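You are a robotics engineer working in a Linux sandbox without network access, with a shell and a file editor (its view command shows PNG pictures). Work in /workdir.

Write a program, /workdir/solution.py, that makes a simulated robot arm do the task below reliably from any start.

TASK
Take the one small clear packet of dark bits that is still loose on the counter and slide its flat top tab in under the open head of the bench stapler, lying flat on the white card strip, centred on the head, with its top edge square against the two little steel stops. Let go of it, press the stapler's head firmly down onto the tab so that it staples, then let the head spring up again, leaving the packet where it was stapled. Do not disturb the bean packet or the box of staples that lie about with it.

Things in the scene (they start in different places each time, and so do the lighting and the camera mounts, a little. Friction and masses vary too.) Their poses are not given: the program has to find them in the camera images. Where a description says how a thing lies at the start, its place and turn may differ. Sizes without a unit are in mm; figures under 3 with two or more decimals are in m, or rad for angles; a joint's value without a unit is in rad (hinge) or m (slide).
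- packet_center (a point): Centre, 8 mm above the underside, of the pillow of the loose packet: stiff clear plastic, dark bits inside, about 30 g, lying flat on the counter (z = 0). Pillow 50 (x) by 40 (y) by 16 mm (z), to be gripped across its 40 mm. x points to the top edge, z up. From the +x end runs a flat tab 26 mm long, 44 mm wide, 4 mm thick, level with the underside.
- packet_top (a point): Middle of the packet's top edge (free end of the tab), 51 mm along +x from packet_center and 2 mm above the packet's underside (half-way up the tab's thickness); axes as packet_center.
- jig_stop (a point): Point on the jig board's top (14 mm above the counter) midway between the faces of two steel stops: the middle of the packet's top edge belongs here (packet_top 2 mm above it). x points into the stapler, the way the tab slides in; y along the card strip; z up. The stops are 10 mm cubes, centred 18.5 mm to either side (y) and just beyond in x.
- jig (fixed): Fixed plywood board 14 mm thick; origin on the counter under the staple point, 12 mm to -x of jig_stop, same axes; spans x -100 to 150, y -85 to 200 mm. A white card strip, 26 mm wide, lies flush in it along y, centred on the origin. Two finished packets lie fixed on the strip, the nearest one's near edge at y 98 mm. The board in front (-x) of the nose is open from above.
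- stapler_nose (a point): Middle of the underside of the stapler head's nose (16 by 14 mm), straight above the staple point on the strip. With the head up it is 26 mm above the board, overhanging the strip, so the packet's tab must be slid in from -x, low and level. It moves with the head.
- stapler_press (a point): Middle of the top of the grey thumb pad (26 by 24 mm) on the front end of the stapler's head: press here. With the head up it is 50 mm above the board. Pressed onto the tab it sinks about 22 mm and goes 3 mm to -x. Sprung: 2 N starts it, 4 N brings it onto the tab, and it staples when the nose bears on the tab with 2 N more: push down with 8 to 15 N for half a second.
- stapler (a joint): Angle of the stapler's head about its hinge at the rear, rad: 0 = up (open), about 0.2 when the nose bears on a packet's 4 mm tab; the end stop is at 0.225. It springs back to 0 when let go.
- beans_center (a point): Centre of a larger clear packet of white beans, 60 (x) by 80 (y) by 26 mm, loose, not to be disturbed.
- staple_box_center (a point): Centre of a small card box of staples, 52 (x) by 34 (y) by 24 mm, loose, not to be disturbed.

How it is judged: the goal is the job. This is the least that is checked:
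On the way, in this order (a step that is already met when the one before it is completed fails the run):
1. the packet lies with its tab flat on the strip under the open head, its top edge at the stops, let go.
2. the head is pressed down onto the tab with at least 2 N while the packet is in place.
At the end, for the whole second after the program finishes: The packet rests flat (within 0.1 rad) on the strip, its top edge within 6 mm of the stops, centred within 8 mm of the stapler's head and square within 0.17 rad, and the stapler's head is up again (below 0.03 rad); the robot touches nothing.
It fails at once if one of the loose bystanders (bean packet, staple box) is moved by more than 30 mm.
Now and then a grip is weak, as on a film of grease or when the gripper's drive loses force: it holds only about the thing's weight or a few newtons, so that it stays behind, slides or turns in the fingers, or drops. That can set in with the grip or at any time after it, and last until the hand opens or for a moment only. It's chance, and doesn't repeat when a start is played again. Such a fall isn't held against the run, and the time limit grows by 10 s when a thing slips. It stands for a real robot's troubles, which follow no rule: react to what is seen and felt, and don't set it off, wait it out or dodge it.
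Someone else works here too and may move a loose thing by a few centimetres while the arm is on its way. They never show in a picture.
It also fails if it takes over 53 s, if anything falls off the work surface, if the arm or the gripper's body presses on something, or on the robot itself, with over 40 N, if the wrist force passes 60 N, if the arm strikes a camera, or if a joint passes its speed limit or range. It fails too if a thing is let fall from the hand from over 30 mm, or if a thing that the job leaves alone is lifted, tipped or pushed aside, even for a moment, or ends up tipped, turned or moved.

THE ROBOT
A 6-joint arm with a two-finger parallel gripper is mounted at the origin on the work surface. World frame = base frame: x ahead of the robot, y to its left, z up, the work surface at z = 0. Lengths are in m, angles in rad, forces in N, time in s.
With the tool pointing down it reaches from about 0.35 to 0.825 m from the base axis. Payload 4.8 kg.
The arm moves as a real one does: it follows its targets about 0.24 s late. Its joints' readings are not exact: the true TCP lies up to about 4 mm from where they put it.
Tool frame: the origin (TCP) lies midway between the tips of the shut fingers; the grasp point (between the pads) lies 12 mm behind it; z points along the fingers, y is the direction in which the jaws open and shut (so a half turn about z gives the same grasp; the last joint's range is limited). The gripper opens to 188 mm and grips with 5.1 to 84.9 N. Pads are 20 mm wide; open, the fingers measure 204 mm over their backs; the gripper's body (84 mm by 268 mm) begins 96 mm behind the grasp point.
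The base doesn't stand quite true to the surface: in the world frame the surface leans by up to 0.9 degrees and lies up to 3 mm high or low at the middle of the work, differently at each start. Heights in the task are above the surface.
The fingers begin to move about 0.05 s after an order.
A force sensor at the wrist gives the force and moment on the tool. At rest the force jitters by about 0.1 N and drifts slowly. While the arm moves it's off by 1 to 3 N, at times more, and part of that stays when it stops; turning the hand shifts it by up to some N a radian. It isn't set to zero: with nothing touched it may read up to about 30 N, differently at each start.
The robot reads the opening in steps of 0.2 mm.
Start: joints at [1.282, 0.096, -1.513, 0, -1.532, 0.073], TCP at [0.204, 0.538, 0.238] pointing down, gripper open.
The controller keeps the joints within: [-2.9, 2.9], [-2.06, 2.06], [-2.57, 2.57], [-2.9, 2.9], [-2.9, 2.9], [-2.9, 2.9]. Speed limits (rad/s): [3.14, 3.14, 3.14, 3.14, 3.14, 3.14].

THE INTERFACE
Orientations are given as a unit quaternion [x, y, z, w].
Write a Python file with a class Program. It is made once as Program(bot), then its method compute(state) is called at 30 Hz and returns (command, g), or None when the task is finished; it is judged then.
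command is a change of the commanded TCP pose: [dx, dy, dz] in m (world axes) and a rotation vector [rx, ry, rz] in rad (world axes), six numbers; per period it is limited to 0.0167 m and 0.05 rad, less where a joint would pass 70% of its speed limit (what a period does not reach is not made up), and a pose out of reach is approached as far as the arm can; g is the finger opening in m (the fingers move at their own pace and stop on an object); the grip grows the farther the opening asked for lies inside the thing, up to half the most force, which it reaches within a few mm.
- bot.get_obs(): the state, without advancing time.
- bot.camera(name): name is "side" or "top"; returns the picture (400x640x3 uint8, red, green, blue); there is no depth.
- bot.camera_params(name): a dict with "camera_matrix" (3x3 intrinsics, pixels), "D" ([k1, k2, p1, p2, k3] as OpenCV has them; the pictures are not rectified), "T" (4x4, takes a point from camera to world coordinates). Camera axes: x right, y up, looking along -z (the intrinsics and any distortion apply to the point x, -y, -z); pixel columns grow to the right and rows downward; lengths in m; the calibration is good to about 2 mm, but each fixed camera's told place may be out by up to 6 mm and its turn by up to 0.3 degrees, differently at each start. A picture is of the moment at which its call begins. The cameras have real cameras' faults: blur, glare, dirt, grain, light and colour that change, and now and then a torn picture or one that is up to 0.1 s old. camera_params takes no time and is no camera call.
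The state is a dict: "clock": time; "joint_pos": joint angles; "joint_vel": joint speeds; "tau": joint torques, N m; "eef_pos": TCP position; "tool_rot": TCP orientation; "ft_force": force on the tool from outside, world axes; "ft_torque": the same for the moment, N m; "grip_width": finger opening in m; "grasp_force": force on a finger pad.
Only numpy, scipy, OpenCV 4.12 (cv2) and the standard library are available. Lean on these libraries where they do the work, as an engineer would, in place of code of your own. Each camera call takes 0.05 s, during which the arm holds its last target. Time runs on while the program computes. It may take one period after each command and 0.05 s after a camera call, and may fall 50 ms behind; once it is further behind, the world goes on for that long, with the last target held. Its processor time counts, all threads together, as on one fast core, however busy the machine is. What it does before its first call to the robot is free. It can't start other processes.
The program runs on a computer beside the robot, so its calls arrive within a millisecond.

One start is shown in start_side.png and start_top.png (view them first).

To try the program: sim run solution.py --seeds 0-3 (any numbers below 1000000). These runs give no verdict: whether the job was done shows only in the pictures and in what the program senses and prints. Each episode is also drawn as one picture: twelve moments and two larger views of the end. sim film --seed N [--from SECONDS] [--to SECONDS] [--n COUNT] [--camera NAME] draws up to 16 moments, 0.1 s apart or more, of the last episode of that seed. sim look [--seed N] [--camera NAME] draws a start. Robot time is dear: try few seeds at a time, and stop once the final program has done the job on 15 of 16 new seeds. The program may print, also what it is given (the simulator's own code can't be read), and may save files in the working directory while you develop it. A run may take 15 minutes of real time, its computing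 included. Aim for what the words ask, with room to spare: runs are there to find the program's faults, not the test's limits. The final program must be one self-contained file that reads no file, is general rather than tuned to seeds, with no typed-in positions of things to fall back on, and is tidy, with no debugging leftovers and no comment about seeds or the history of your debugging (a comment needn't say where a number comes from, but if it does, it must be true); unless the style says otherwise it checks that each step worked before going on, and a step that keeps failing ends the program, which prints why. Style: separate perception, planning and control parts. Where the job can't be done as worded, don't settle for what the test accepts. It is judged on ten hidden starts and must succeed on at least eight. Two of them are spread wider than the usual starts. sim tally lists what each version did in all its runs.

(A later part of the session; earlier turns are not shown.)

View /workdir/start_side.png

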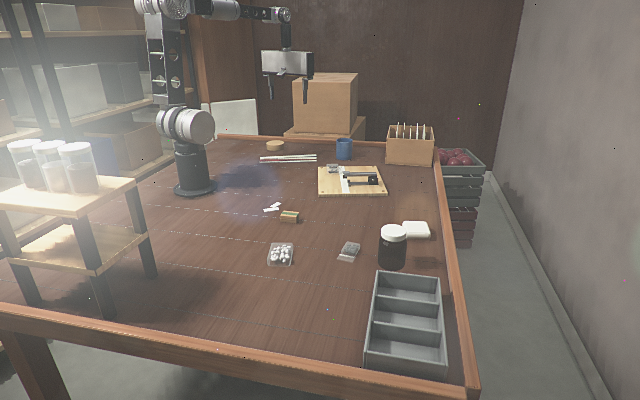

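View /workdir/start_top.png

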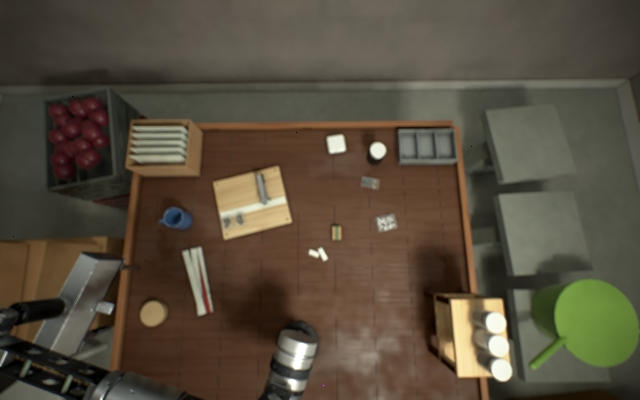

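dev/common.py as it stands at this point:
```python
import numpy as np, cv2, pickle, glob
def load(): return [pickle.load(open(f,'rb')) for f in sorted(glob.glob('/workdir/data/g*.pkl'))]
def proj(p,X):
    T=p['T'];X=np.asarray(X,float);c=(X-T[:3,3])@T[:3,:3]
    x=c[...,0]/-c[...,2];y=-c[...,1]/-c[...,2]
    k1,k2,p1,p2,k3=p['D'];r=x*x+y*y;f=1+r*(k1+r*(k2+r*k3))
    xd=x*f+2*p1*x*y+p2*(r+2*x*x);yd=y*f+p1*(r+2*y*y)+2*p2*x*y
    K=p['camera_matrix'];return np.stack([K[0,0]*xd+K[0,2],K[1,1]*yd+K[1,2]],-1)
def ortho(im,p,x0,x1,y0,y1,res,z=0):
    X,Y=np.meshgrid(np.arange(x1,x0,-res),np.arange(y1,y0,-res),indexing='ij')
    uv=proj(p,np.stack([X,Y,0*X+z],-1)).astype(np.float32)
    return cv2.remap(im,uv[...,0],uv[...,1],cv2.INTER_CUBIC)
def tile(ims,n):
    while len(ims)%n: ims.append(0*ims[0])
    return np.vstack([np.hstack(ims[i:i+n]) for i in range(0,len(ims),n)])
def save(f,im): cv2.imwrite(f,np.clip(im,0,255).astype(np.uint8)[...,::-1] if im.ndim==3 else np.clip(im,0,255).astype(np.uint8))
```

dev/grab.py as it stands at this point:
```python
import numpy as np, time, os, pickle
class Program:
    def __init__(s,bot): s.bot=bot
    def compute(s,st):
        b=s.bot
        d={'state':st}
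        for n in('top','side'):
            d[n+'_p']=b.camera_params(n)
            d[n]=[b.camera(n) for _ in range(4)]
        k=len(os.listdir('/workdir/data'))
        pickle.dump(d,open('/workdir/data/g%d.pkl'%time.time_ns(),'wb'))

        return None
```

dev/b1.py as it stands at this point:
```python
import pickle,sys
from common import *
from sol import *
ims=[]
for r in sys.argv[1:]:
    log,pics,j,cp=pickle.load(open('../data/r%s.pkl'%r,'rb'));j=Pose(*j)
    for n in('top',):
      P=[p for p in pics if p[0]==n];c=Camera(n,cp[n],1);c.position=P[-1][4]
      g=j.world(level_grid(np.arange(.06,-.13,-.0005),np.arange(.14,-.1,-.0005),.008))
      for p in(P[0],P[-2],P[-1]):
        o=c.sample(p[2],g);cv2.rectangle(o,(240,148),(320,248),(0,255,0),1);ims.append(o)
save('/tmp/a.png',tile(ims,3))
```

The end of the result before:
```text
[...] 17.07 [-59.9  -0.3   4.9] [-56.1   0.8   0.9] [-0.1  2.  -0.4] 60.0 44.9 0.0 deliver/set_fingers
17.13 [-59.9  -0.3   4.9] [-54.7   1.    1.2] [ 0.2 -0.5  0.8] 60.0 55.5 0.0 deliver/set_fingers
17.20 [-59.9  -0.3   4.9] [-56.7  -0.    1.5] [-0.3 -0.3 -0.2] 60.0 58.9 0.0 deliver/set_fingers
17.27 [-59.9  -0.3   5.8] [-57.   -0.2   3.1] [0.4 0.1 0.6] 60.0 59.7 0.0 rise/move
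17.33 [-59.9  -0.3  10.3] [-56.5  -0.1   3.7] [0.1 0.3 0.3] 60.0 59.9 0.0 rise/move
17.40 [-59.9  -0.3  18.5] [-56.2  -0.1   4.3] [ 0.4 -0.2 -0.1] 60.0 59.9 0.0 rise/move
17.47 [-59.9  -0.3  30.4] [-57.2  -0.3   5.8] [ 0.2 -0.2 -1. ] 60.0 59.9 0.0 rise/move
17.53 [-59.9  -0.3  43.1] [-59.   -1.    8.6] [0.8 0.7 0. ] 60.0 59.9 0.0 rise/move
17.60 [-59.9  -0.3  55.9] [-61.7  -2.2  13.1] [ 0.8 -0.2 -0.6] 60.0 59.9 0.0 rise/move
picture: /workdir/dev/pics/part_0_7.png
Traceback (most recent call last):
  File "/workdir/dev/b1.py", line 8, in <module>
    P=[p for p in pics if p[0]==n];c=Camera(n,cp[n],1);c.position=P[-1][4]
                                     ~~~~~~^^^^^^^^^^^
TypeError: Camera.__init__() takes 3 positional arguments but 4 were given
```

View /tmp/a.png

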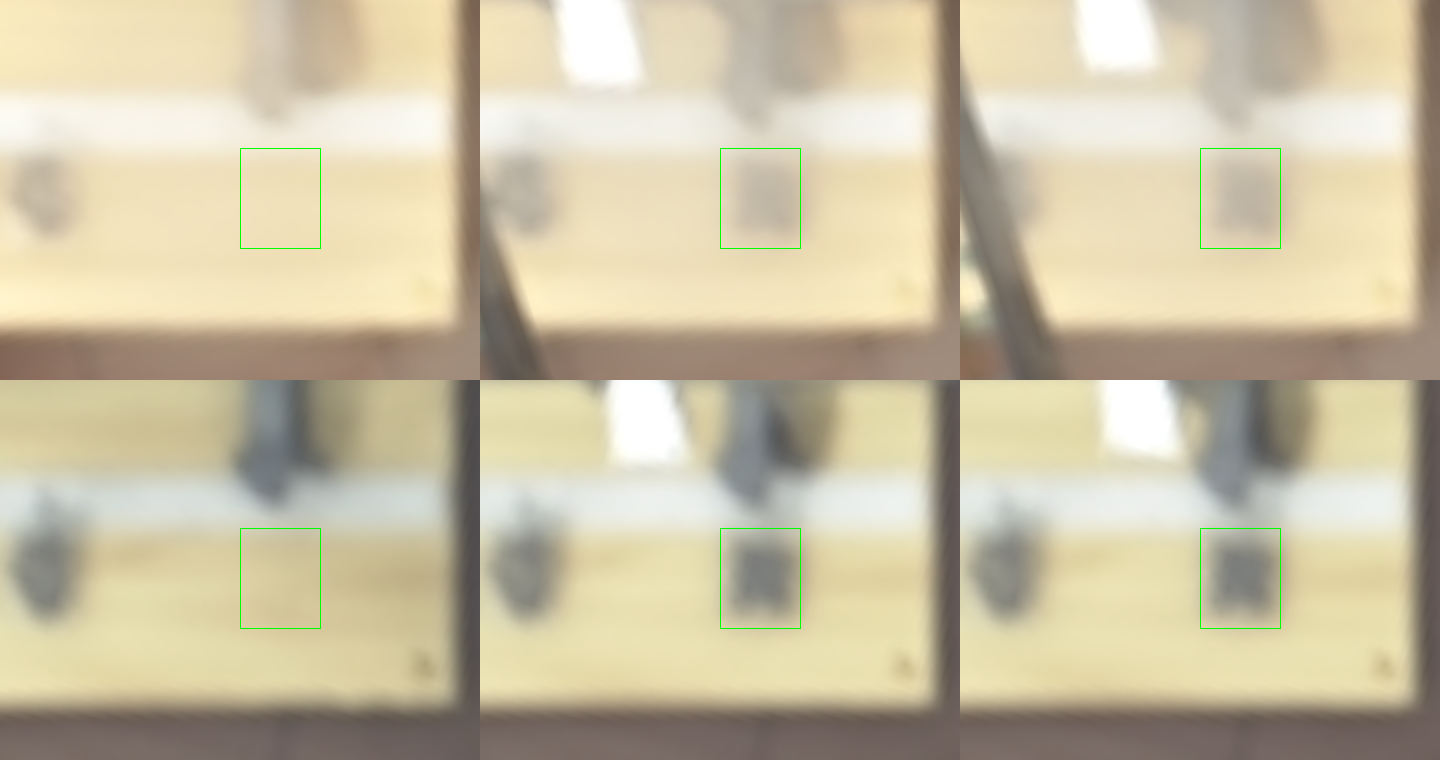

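```bash
cd /workdir/dev; sed -i 's/Camera(n,cp\[n\],1)/Camera(cp[n],1)/' b1.py; python3 b1.py 22194330595 22264779152 22248215003; cat > b2.py <<'E'
import pickle,sys
from common import *
from sol import *
log,pics,j,cp=pickle.load(open('../data/r%s.pkl'%sys.argv[1],'rb'))
c=Camera(cp['side'],1);u,v=c.project([float(sys.argv[2]),float(sys.argv[3]),0]).astype(int)
save('/tmp/b.png',tile([cv2.resize(p[2][v-45:v+35,u-45:u+45],None,fx=5,fy=5,interpolation=cv2.INTER_CUBIC) for p in pics if p[0]=='side'][:3],3))
E
python3 b2.py 22194360685 .62 -.14
```

View /tmp/a.png

View /tmp/b.png

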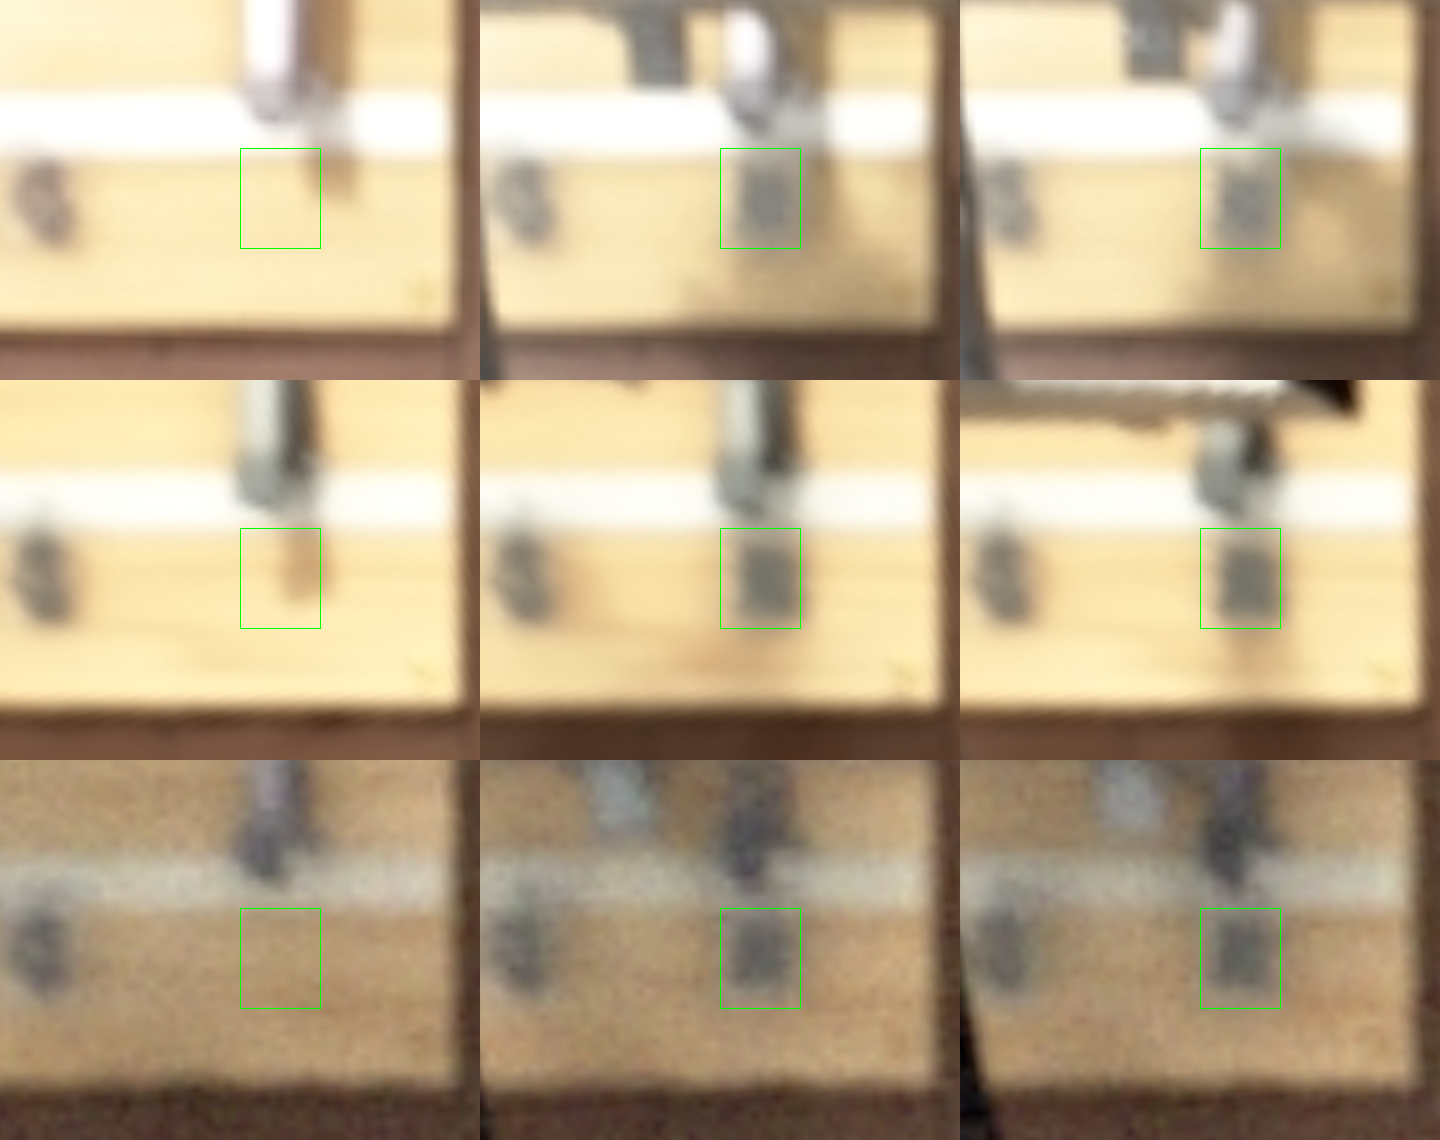

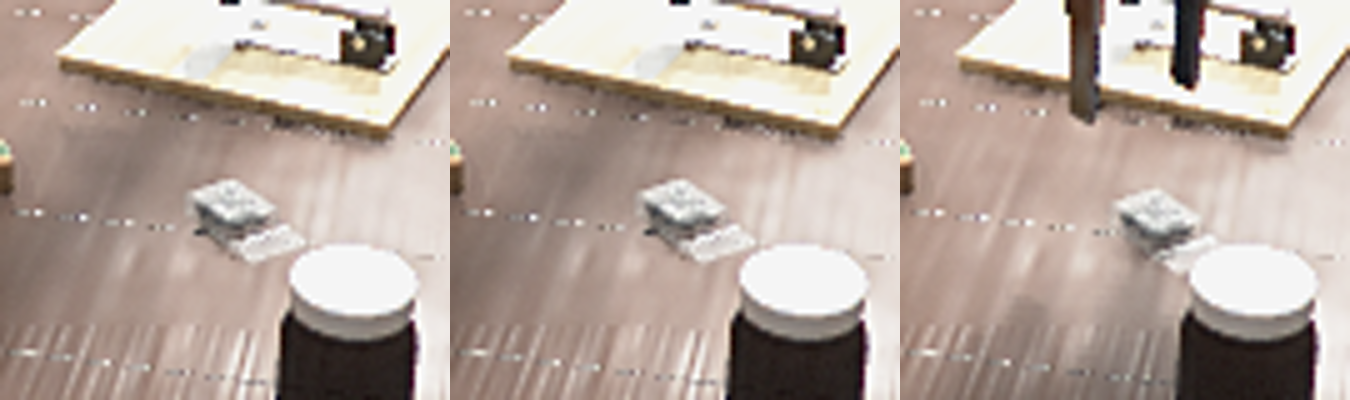

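```bash
cd /workdir; sed -i 's/range(4)/range(3)/' dev/grab.py; sim run dev/grab.py --seeds 100-135 | tail -1; cd dev; cat > t4.py <<'E'
from common import *
from sol import *
D=load()
class B:
    def __init__(s,d):s.d=d;s.k=0
    def camera(s,n):s.k+=1;return s.d[n][s.k%3]
ims=[];J=[]
for i,d in enumerate(D):
    top=Camera(d['top_p'],.94);side=Camera(d['side_p'],.5)
    a=take_picture(B(d),'top');b=take_picture(B(d),'side');jig=find_jig(top,a)
    def al(p):r=np.linalg.norm(p[...,:2],axis=-1);return (r>.3)&(r<.83)&~over_board(jig,p,.01)&(p[...,0]>.15)
    F=find_packets(top,a,FROM_ABOVE,np.array([.565,0,0]),.6,al,8);S=[]
    for p,l in F:
        s,m=find_packets(side,b,FROM_THE_SIDE,p.origin,.035,al,1,p.yaw+np.array([-.15,0,.15]))[0]
        S.append((l+max(m if abs(wrap(s.yaw-p.yaw))<.2 else 0,.62),l,m,p))
    S.sort(key=lambda x:-x[0]);p=S[0][3]
    far=[x for x in S if np.linalg.norm(x[3].xy-p.xy)>.05];near=[x for x in S if np.linalg.norm(x[3].xy-p.xy)<=.05 and abs(wrap(x[3].yaw-p.yaw))>.3]
    print(i,p,np.round(S[0][:3],2),'| far',np.round(far[0][:3],2) if far else '',far[0][3] if far else '','| near',np.round(near[0][:3],2) if near else '')
    J.append([jig.x,jig.y,jig.yaw,p.x,p.y])
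    if i>=24:
        o=top.sample(a,level_grid(np.arange(.85,.25,-.003),np.arange(.45,-.55,-.003),0)).astype(np.uint8).copy()
        px=lambda w:np.stack([(.45-w[...,1])/.003,(.85-w[...,0])/.003],-1).round().astype(np.int32)
        cv2.polylines(o,[px(jig.world([[-.1,-.085,0],[.15,-.085,0],[.15,.2,0],[-.1,.2,0]]))],True,(0,255,0))
        cv2.polylines(o,[px(p.world([[-.033,-.03,0],[.055,-.03,0],[.08,0,0],[.055,.03,0],[-.033,.03,0]]))],True,(0,255,255));cv2.putText(o,str(i),(5,20),0,0.6,(255,255,0),2);ims.append(o)
save('/tmp/a.png',tile(ims,6));print(np.min(J,0),np.max(J,0))
E
OMP_NUM_THREADS=1 python3 t4.py
```

View /tmp/a.png

```text
36 run
0 (0.5933, -0.3082) at 1.51 rad [1.82 0.97 0.86] | far [1.31 0.69 0.17] (0.1687, 0.3896) at -2.92 rad | near 
1 (0.4807, -0.0624) at -2.79 rad [1.76 0.93 0.84] | far [1.25 0.63 0.43] (0.3387, -0.0533) at -1.59 rad | near [1.46 0.84 0.55]
2 (0.3795, -0.3183) at 2.24 rad [1.82 0.95 0.87] | far [1.31 0.69 0.36] (0.1652, 0.3857) at -2.89 rad | near 
3 (0.4748, -0.0787) at 0.35 rad [1.8  0.98 0.83] | far [1.28 0.66 0.49] (0.3393, -0.0630) at -1.61 rad | near 
4 (0.6239, -0.1334) at -0.80 rad [1.6  0.93 0.67] | far [1.27 0.65 0.5 ] (0.1698, 0.3950) at -2.90 rad | near [1.36 0.74 0.58]
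5 (0.4658, -0.2038) at -1.03 rad [1.74 0.98 0.77] | far [1.33 0.71 0.25] (0.3430, 0.2224) at 2.17 rad | near 
6 (0.4044, -0.4407) at -1.77 rad [1.82 0.97 0.85] | far [1.29 0.67 0.15] (0.7145, 0.0280) at -3.13 rad | near 
7 (0.5826, -0.2817) at 2.17 rad [1.77 0.94 0.83] | far [1.33 0.71 0.43] (0.5463, -0.2341) at -0.89 rad | near 
8 (0.5310, -0.3118) at -1.43 rad [1.86 0.97 0.89] | far [1.24 0.62 0.13] (0.7920, -0.0809) at 0.48 rad | near [1.53 0.81 0.72]
9 (0.4253, -0.1231) at 0.39 rad [1.78 0.92 0.85] | far [1.39 0.77 0.37] (0.3516, -0.0594) at -1.60 rad | near [1.44 0.82 0.55]
10 (0.5575, -0.2779) at -2.05 rad [1.8  0.97 0.83] | far [1.34 0.72 0.36] (0.1618, 0.3949) at -2.88 rad | near [1.46 0.84 0.59]
11 (0.3634, -0.2504) at -0.80 rad [1.72 0.87 0.85] | far [1.32 0.7  0.54] (0.3363, -0.0637) at -1.58 rad | near 
12 (0.4951, -0.1063) at -2.20 rad [1.79 0.95 0.83] | far [1.3  0.68 0.4 ] (0.3443, -0.0598) at -1.58 rad | near [1.41 0.79 0.57]
Traceback (most recent call last):
  File "/workdir/dev/t4.py", line 14, in <module>
    s,m=find_packets(side,b,FROM_THE_SIDE,p.origin,.035,al,1,p.yaw+np.array([-.15,0,.15]))[0]
        ~~~~~~~~~~~~~~~~~~~~~~~~~~~~~~~~~~~~~~~~~~~~~~~~~~~~~~~~~~~~~~~~~~~~~~~~~~~~~~~~~~^^^
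IndexError: list index out of range
```

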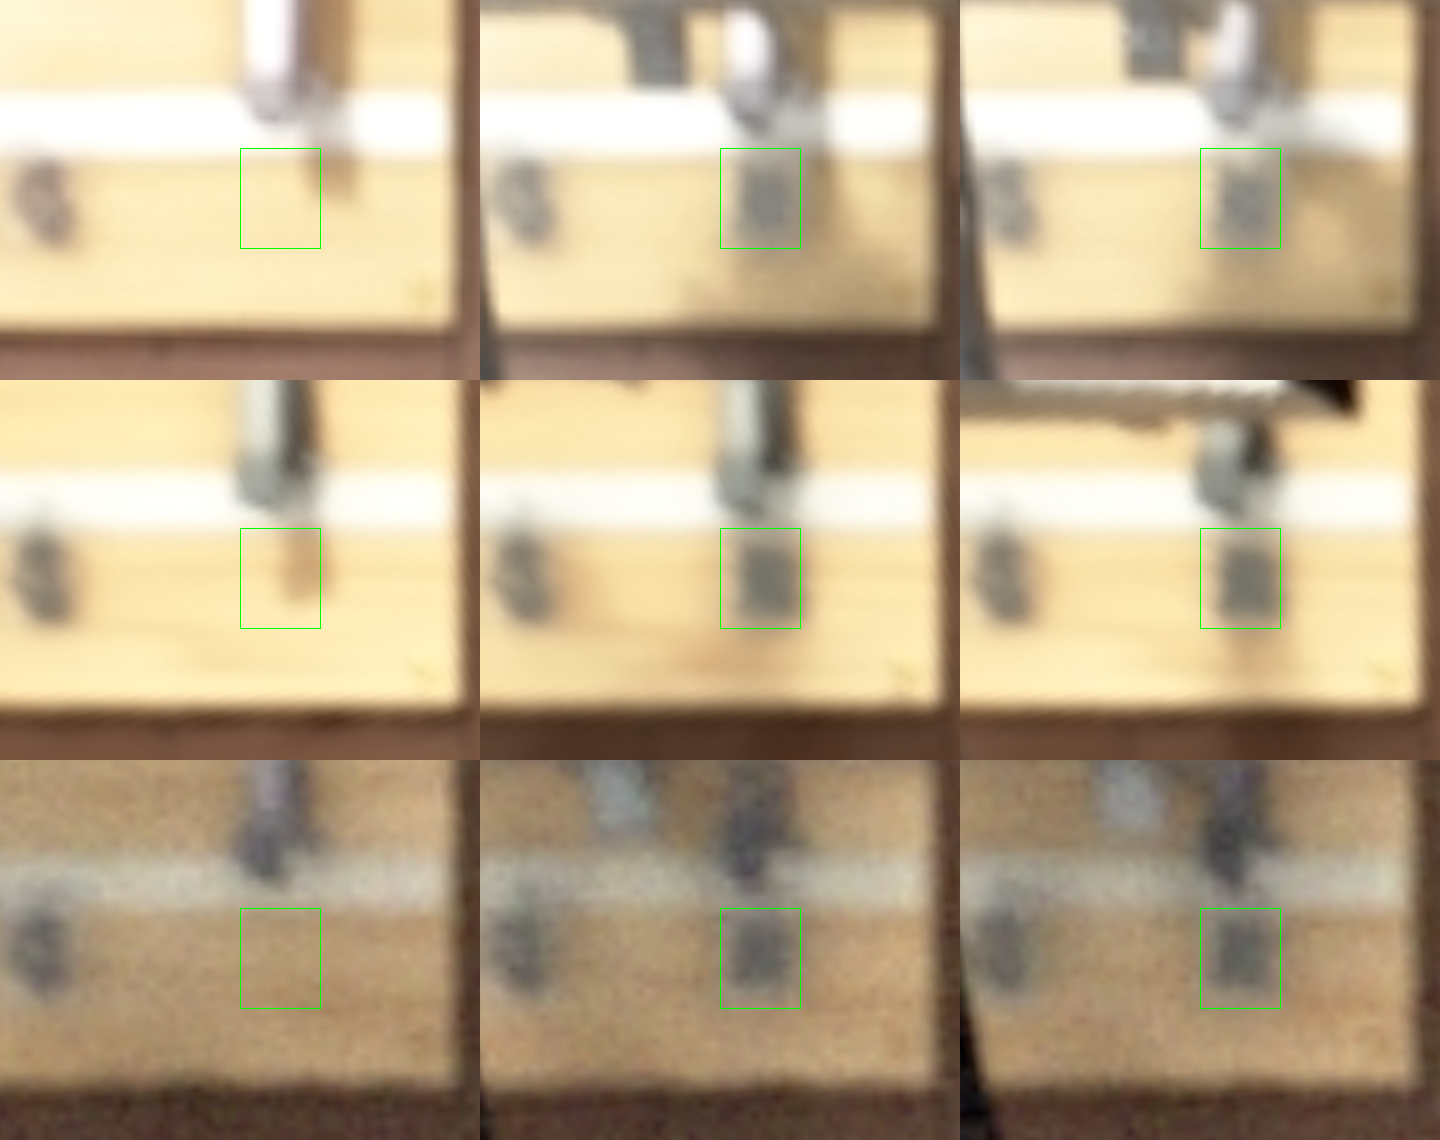

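```bash
cd /workdir/dev; sed -i 's/s,m=find_packets(\(.*\))\[0\]$/s,m=(find_packets(\1)+[(p,0)])[0]/' t4.py; OMP_NUM_THREADS=1 python3 t4.py | tail -48
```

View /tmp/a.png

```text
13 (0.4801, -0.1408) at -0.25 rad [1.76 0.9  0.86] | far [1.22 0.6  0.35] (0.3479, -0.0593) at -1.58 rad | near [1.27 0.65 0.53]
14 (0.6784, -0.1130) at 2.07 rad [1.81 0.93 0.88] | far [1.31 0.69 0.56] (0.4435, 0.4818) at 0.09 rad | near 
15 (0.5598, -0.2363) at -2.37 rad [1.83 0.96 0.88] | far [1.29 0.67 0.29] (0.5767, -0.0996) at 0.03 rad | near 
16 (0.5202, -0.1538) at 2.45 rad [1.79 0.94 0.85] | far [1.29 0.67 0.46] (0.3408, -0.0672) at -1.58 rad | near [1.44 0.82 0.46]
17 (0.5651, -0.2817) at -1.41 rad [1.67 0.98 0.69] | far [1.21 0.59 0.25] (0.6435, -0.2503) at -0.83 rad | near [1.42 0.8  0.55]
18 (0.4516, -0.2233) at -0.42 rad [1.87 0.98 0.89] | far [1.38 0.76 0.5 ] (0.3453, -0.0604) at -1.59 rad | near [1.52 0.85 0.67]
19 (0.5870, -0.3002) at 1.24 rad [1.81 0.94 0.86] | far [1.33 0.71 0.4 ] (0.4337, 0.4211) at 2.72 rad | near [1.45 0.83 0.58]
20 (0.4425, -0.1095) at -0.15 rad [1.83 0.97 0.85] | far [1.22 0.6  0.23] (0.2983, -0.3516) at -1.77 rad | near 
21 (0.5383, -0.3529) at -0.08 rad [1.78 0.97 0.81] | far [1.22 0.6  0.17] (0.7021, -0.1142) at -3.08 rad | near 
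22 (0.5725, -0.3322) at 1.54 rad [1.81 0.94 0.87] | far [1.26 0.64 0.44] (0.3389, -0.0662) at -1.58 rad | near 
23 (0.5658, -0.3326) at 2.07 rad [1.84 0.94 0.89] | far [1.16 0.54 0.14] (0.2731, -0.1623) at -2.41 rad | near 
24 (0.5055, -0.2472) at 0.75 rad [1.74 0.94 0.8 ] | far [1.26 0.64 0.45] (0.1624, 0.3832) at -2.90 rad | near [1.39 0.77 0.51]
25 (0.4022, -0.1925) at 0.95 rad [1.75 0.93 0.83] | far [1.29 0.67 0.35] (0.1639, 0.3989) at -2.90 rad | near 
26 (0.5411, -0.2946) at 1.93 rad [1.83 0.94 0.89] | far [1.25 0.63 0.07] (0.3437, -0.4355) at -1.59 rad | near [1.39 0.67 0.72]
27 (0.4908, -0.2639) at 1.82 rad [1.87 0.97 0.9 ] | far [1.28 0.66 0.37] (0.3437, -0.0639) at -1.59 rad | near 
28 (0.5534, -0.2266) at -1.48 rad [1.82 0.97 0.85] | far [1.33 0.71 0.56] (0.4365, 0.4438) at 2.74 rad | near [1.49 0.8  0.69]
29 (0.5483, -0.1468) at -1.71 rad [1.82 0.97 0.85] | far [1.32 0.7  0.63] (0.1640, 0.3856) at -2.89 rad | near 
30 (0.5682, -0.1877) at -1.38 rad [1.83 0.98 0.86] | far [1.32 0.7  0.38] (0.1651, 0.3812) at -2.91 rad | near [1.55 0.84 0.7 ]
31 (0.4983, -0.3159) at 0.18 rad [1.83 0.96 0.87] | far [1.28 0.66 0.46] (0.3522, -0.0534) at -1.60 rad | near 
32 (0.4107, -0.2026) at -1.88 rad [1.82 0.96 0.86] | far [1.28 0.66 0.12] (0.5303, -0.1511) at 2.54 rad | near 
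33 (0.5802, -0.2372) at -3.03 rad [1.81 0.92 0.89] | far [1.27 0.65 0.46] (0.3409, -0.0715) at -1.59 rad | near [1.27 0.65 0.59]
34 (0.5244, -0.3456) at 2.13 rad [1.73 0.84 0.89] | far [1.28 0.66 0.35] (0.4696, -0.4500) at 2.04 rad | near 
35 (0.5552, -0.4311) at 2.22 rad [1.81 0.96 0.85] | far [1.28 0.66 0.37] (0.3078, -0.0664) at -0.19 rad | near [1.39 0.77 0.61]
36 (0.6339, -0.2487) at 2.98 rad [1.74 0.94 0.79] | far [1.27 0.65 0.41] (0.3442, -0.0569) at -1.58 rad | near [1.39 0.77 0.56]
37 (0.3750, -0.2883) at 0.47 rad [1.85 0.97 0.88] | far [1.35 0.73 0.38] (0.1668, 0.3954) at -2.90 rad | near 
38 (0.6045, -0.2921) at 1.28 rad [1.81 0.97 0.85] | far [1.18 0.56 0.39] (0.4334, 0.5811) at -2.37 rad | near [1.1  0.48 0.48]
39 (0.4221, -0.3443) at -2.34 rad [1.65 0.77 0.88] | far [1.29 0.67 0.5 ] (0.4643, 0.5730) at -2.93 rad | near [1.29 0.67 0.57]
40 (0.5203, -0.2552) at 0.25 rad [1.79 0.95 0.83] | far [1.23 0.61 0.26] (0.6135, -0.3029) at -0.95 rad | near 
41 (0.5566, -0.2386) at 1.40 rad [1.76 0.9  0.86] | far [1.25 0.63 0.49] (0.3420, -0.0573) at -1.60 rad | near [1.28 0.65 0.64]
42 (0.5411, -0.3614) at 2.69 rad [1.72 0.97 0.76] | far [1.33 0.71 0.57] (0.1623, 0.3845) at -2.91 rad | near 
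43 (0.3591, -0.2539) at -0.03 rad [1.84 0.95 0.89] | far [1.32 0.7  0.47] (0.3440, -0.0557) at -1.61 rad | near 
44 (0.5335, -0.1445) at 1.08 rad [1.78 0.91 0.87] | far [1.28 0.66 0.48] (0.1650, 0.3804) at -2.92 rad | near [1.36 0.74 0.63]
45 (0.4554, -0.3519) at -3.12 rad [1.71 0.96 0.76] | far [1.28 0.66 0.41] (0.3023, -0.0629) at -0.22 rad | near [1.42 0.8  0.51]
46 (0.4400, -0.3767) at -1.66 rad [1.82 0.95 0.88] | far [1.31 0.69 0.16] (0.7085, -0.0589) at -2.81 rad | near [1.44 0.78 0.66]
47 (0.5334, -0.0858) at -1.54 rad [1.7  0.91 0.79] | far [1.3  0.68 0.4 ] (0.3107, -0.0526) at -0.20 rad | near [1.29 0.67 0.62]
48 (0.5815, -0.3677) at 2.37 rad [1.82 0.95 0.87] | far [1.26 0.64 0.11] (0.4447, -0.4915) at -1.68 rad | near [1.4  0.78 0.59]
49 (0.5104, -0.0966) at 1.04 rad [1.75 0.97 0.78] | far [1.41 0.79 0.22] (0.3841, 0.0413) at 0.51 rad | near 
50 (0.3458, -0.0653) at -1.60 rad [1.32 0.7  0.39] | far [1.31 0.69 0.13] (0.8354, 0.0655) at -2.38 rad | near 
51 (0.6293, -0.1801) at 2.49 rad [1.77 0.9  0.87] | far [1.35 0.73 0.5 ] (0.4832, 0.5393) at -2.91 rad | near [1.32 0.7  0.6 ]
52 (0.5118, -0.2823) at 2.64 rad [1.82 0.97 0.85] | far [1.26 0.64 0.22] (0.2609, -0.3870) at 0.33 rad | near 
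53 (0.6234, -0.2117) at 2.23 rad [1.57 0.95 0.43] | far [1.3  0.68 0.5 ] (0.1622, 0.3978) at -2.91 rad | near 
54 (0.4427, -0.2217) at 3.14 rad [1.83 0.95 0.87] | far [1.26 0.64 0.38] (0.3391, -0.0618) at -1.56 rad | near 
55 (0.4906, -0.2743) at 2.33 rad [1.79 0.95 0.84] | far [1.32 0.7  0.45] (0.3391, -0.0643) at -1.58 rad | near [1.44 0.82 0.61]
56 (0.6086, -0.2614) at 0.33 rad [1.86 0.97 0.89] | far [1.37 0.75 0.4 ] (0.3479, -0.0647) at -1.56 rad | near 
57 (0.5124, -0.1704) at 1.52 rad [1.59 0.97 0.58] | far [1.24 0.62 0.51] (0.1699, 0.3947) at -2.81 rad | near [1.44 0.82 0.4 ]
58 (0.5308, -0.2428) at -2.53 rad [1.73 0.86 0.87] | far [1.31 0.69 0.4 ] (0.4147, 0.5136) at -2.95 rad | near [1.29 0.67 0.56]
59 (0.4745, -0.2358) at -1.13 rad [1.6  0.98 0.55] | far [1.32 0.7  0.29] (0.3297, 0.4038) at 0.20 rad | near 
[ 0.47229676 -0.05740758 -0.29524315  0.34575321 -0.44072653] [ 0.62835095  0.22563025  0.29629398  0.6784047  -0.06236173]
```

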